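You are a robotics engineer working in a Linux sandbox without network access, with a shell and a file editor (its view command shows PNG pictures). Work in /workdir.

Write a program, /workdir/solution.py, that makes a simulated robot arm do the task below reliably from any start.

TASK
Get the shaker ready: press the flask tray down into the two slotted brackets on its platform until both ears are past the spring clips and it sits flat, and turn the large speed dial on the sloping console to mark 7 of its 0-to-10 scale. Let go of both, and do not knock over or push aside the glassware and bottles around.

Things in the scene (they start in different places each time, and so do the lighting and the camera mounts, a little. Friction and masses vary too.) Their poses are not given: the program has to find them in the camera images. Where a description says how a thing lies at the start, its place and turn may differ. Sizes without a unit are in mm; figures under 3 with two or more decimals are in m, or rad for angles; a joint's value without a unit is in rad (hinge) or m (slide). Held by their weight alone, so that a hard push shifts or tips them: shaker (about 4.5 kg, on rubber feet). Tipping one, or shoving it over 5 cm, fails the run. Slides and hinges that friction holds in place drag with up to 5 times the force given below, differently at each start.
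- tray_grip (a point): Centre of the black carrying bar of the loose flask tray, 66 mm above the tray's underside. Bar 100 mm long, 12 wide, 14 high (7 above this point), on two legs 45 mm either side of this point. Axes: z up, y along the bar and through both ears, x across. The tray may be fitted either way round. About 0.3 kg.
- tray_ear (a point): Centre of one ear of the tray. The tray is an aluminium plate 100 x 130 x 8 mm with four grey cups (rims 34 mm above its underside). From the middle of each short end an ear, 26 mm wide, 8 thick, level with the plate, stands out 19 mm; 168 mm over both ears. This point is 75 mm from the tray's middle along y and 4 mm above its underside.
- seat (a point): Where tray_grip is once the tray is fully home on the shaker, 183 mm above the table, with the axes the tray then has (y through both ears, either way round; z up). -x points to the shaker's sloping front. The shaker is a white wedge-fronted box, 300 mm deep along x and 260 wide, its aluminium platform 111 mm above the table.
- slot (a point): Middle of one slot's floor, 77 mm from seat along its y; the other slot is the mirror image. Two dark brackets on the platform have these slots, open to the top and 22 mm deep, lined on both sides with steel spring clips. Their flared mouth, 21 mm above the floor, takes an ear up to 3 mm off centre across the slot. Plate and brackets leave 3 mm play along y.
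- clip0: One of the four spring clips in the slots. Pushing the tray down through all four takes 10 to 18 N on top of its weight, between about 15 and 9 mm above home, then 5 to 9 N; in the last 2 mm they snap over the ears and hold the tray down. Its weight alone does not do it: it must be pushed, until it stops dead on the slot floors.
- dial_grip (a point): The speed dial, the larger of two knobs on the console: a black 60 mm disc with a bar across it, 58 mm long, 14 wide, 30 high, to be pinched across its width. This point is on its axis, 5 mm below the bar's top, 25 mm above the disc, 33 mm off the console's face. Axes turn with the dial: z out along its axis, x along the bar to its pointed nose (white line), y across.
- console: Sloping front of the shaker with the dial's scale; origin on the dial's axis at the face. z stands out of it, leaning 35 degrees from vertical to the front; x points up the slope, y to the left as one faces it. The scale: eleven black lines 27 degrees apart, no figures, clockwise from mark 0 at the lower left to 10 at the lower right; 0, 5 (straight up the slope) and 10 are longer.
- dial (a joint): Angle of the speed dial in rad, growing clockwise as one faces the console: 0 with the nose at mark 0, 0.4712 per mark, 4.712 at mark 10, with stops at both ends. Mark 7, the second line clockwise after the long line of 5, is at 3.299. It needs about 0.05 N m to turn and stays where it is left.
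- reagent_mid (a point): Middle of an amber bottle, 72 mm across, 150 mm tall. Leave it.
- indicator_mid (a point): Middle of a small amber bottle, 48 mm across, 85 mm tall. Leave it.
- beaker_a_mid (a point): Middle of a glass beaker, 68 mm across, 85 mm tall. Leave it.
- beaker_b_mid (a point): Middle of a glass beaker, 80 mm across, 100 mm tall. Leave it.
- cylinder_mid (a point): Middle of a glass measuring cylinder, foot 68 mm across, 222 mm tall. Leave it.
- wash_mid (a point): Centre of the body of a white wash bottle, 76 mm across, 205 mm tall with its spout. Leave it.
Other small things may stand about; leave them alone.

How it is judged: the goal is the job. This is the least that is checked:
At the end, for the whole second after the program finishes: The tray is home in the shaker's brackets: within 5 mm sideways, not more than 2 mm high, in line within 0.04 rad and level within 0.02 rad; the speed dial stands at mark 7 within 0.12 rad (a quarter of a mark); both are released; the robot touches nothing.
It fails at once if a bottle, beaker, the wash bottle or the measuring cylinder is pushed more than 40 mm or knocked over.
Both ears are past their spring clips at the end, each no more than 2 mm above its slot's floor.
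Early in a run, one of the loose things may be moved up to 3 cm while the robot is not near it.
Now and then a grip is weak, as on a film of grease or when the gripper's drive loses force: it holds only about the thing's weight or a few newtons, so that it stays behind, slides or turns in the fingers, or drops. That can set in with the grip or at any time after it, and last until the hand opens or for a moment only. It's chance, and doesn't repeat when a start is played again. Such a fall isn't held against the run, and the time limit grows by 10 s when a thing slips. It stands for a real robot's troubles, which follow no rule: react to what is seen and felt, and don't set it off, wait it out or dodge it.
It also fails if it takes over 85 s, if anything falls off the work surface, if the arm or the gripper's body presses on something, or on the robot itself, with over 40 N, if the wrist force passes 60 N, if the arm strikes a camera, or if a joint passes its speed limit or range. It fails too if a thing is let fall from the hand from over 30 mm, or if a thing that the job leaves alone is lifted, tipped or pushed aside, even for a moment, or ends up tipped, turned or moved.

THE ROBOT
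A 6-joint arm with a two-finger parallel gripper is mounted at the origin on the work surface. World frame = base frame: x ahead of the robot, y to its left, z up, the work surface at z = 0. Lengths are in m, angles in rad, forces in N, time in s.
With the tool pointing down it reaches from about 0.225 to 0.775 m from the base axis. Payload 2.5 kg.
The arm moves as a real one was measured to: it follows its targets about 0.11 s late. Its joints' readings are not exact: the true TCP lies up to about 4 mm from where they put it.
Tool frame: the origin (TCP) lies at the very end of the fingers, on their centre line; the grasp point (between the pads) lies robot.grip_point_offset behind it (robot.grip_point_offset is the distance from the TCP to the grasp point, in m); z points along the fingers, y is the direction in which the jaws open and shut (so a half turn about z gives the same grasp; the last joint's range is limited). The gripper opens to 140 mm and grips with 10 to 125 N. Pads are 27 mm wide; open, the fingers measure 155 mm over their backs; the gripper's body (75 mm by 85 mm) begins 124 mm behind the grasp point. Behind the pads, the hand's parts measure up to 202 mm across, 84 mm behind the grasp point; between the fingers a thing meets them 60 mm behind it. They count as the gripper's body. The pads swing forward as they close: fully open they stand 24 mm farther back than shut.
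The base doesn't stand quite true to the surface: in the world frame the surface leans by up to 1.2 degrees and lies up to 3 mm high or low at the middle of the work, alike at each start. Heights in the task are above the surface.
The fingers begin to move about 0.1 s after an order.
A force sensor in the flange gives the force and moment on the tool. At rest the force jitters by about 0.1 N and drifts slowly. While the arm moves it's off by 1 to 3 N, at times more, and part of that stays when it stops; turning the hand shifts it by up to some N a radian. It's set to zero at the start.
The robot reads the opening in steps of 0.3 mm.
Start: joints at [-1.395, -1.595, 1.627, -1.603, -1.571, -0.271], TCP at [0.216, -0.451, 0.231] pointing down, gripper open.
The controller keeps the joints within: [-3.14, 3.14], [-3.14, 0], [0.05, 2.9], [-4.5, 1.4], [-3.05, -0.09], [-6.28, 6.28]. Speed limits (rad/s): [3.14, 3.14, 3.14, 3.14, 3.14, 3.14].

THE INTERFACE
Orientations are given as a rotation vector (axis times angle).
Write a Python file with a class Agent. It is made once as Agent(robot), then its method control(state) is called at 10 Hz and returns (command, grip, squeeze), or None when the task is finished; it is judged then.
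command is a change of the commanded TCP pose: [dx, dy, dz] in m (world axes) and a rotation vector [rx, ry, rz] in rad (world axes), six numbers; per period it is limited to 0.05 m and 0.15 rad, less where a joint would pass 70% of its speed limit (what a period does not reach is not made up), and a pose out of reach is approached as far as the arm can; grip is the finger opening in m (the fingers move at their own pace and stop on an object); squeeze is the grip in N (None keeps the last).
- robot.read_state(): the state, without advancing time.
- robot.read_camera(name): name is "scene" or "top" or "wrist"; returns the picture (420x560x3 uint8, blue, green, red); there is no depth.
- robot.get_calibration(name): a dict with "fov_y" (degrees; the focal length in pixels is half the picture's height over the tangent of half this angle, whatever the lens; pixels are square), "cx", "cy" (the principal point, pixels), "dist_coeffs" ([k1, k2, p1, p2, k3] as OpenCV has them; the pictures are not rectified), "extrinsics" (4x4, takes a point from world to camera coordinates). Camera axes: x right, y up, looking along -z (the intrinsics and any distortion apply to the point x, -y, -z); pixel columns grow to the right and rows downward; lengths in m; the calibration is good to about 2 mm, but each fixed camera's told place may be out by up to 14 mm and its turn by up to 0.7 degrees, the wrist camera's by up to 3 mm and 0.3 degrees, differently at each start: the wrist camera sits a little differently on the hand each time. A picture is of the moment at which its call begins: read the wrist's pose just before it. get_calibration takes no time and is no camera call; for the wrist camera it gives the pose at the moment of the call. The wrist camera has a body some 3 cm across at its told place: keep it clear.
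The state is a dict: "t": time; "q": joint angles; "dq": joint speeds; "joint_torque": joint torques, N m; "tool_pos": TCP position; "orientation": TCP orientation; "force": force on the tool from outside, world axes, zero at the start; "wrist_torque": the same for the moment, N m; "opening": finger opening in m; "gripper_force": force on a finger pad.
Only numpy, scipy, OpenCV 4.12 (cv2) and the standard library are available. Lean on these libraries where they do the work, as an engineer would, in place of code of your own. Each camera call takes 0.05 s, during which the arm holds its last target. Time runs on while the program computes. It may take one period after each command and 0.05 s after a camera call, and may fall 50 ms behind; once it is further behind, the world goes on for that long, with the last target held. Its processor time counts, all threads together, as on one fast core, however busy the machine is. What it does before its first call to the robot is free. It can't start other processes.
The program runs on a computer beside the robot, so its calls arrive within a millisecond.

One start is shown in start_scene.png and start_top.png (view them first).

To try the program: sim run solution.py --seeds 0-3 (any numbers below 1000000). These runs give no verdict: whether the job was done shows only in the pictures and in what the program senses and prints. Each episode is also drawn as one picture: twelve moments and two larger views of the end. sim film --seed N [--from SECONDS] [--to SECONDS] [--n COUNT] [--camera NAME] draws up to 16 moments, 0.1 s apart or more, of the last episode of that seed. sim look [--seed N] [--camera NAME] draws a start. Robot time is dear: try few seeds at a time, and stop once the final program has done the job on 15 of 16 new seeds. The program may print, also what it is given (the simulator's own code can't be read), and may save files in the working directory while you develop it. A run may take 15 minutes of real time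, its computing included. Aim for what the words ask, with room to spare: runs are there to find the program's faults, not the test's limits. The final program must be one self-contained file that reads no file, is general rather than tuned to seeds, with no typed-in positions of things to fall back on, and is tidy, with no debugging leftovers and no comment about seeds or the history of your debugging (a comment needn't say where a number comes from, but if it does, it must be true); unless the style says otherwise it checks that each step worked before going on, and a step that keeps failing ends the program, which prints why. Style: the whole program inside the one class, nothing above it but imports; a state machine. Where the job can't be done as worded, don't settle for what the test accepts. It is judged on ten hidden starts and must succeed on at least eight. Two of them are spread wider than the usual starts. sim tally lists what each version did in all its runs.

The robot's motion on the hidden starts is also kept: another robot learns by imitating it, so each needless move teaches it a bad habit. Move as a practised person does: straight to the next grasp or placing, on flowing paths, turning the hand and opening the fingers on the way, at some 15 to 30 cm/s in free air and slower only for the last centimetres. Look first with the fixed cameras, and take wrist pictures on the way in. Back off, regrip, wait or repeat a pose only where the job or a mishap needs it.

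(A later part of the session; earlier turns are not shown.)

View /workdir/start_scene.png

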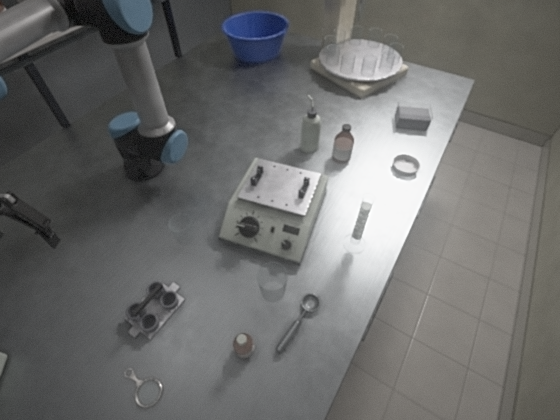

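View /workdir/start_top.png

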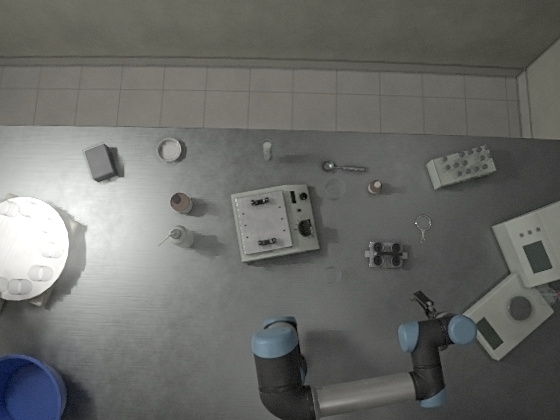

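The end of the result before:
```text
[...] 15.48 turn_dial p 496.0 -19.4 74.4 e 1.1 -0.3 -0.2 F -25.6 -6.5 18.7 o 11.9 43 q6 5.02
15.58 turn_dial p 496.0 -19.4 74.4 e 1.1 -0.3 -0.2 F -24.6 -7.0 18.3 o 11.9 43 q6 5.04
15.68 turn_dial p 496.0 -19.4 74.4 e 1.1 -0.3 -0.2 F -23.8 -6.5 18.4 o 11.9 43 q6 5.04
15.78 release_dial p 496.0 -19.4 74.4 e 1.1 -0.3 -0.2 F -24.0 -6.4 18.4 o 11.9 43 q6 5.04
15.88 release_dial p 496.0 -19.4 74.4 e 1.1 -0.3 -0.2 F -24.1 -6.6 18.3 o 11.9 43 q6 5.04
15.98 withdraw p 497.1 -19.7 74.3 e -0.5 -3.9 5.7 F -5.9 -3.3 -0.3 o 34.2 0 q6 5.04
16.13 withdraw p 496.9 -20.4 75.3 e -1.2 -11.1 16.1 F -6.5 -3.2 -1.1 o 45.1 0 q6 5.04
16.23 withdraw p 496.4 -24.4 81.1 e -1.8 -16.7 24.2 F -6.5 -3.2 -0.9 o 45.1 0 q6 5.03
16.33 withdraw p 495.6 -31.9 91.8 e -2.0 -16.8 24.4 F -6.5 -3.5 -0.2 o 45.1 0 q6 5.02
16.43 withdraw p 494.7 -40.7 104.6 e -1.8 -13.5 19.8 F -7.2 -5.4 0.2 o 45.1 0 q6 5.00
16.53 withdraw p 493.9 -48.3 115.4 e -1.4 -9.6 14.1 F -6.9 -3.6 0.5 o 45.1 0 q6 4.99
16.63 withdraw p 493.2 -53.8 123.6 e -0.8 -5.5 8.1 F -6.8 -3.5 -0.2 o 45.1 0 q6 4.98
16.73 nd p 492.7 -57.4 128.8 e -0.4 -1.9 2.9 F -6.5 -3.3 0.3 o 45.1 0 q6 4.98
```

View /workdir/pics/film_14_0.png

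```bash
cd /workdir; cat > dev/pv.py <<'E'
from off import *
import sys
L,P=log(sys.argv[1]);A=agent();O=[]
for t in map(float,sys.argv[2:]):
    q=min(P,key=lambda p:abs(p[3]['t']-t));l=L[q[4]];A.mount=l['mount'];p=pic(A,*q[:4])
    O.append(draw(A,p,[(A.tray_model,l['tray']),(A.shaker_model,l['seat'],A._without(p,A.tray_model,l['tray']))])[:640,80:980])
cv2.imwrite('pics/a.png',grid(O,2))
E
python3 dev/pv.py 0 4.73 7.63 10.28 14.58
```

View /workdir/pics/a.png

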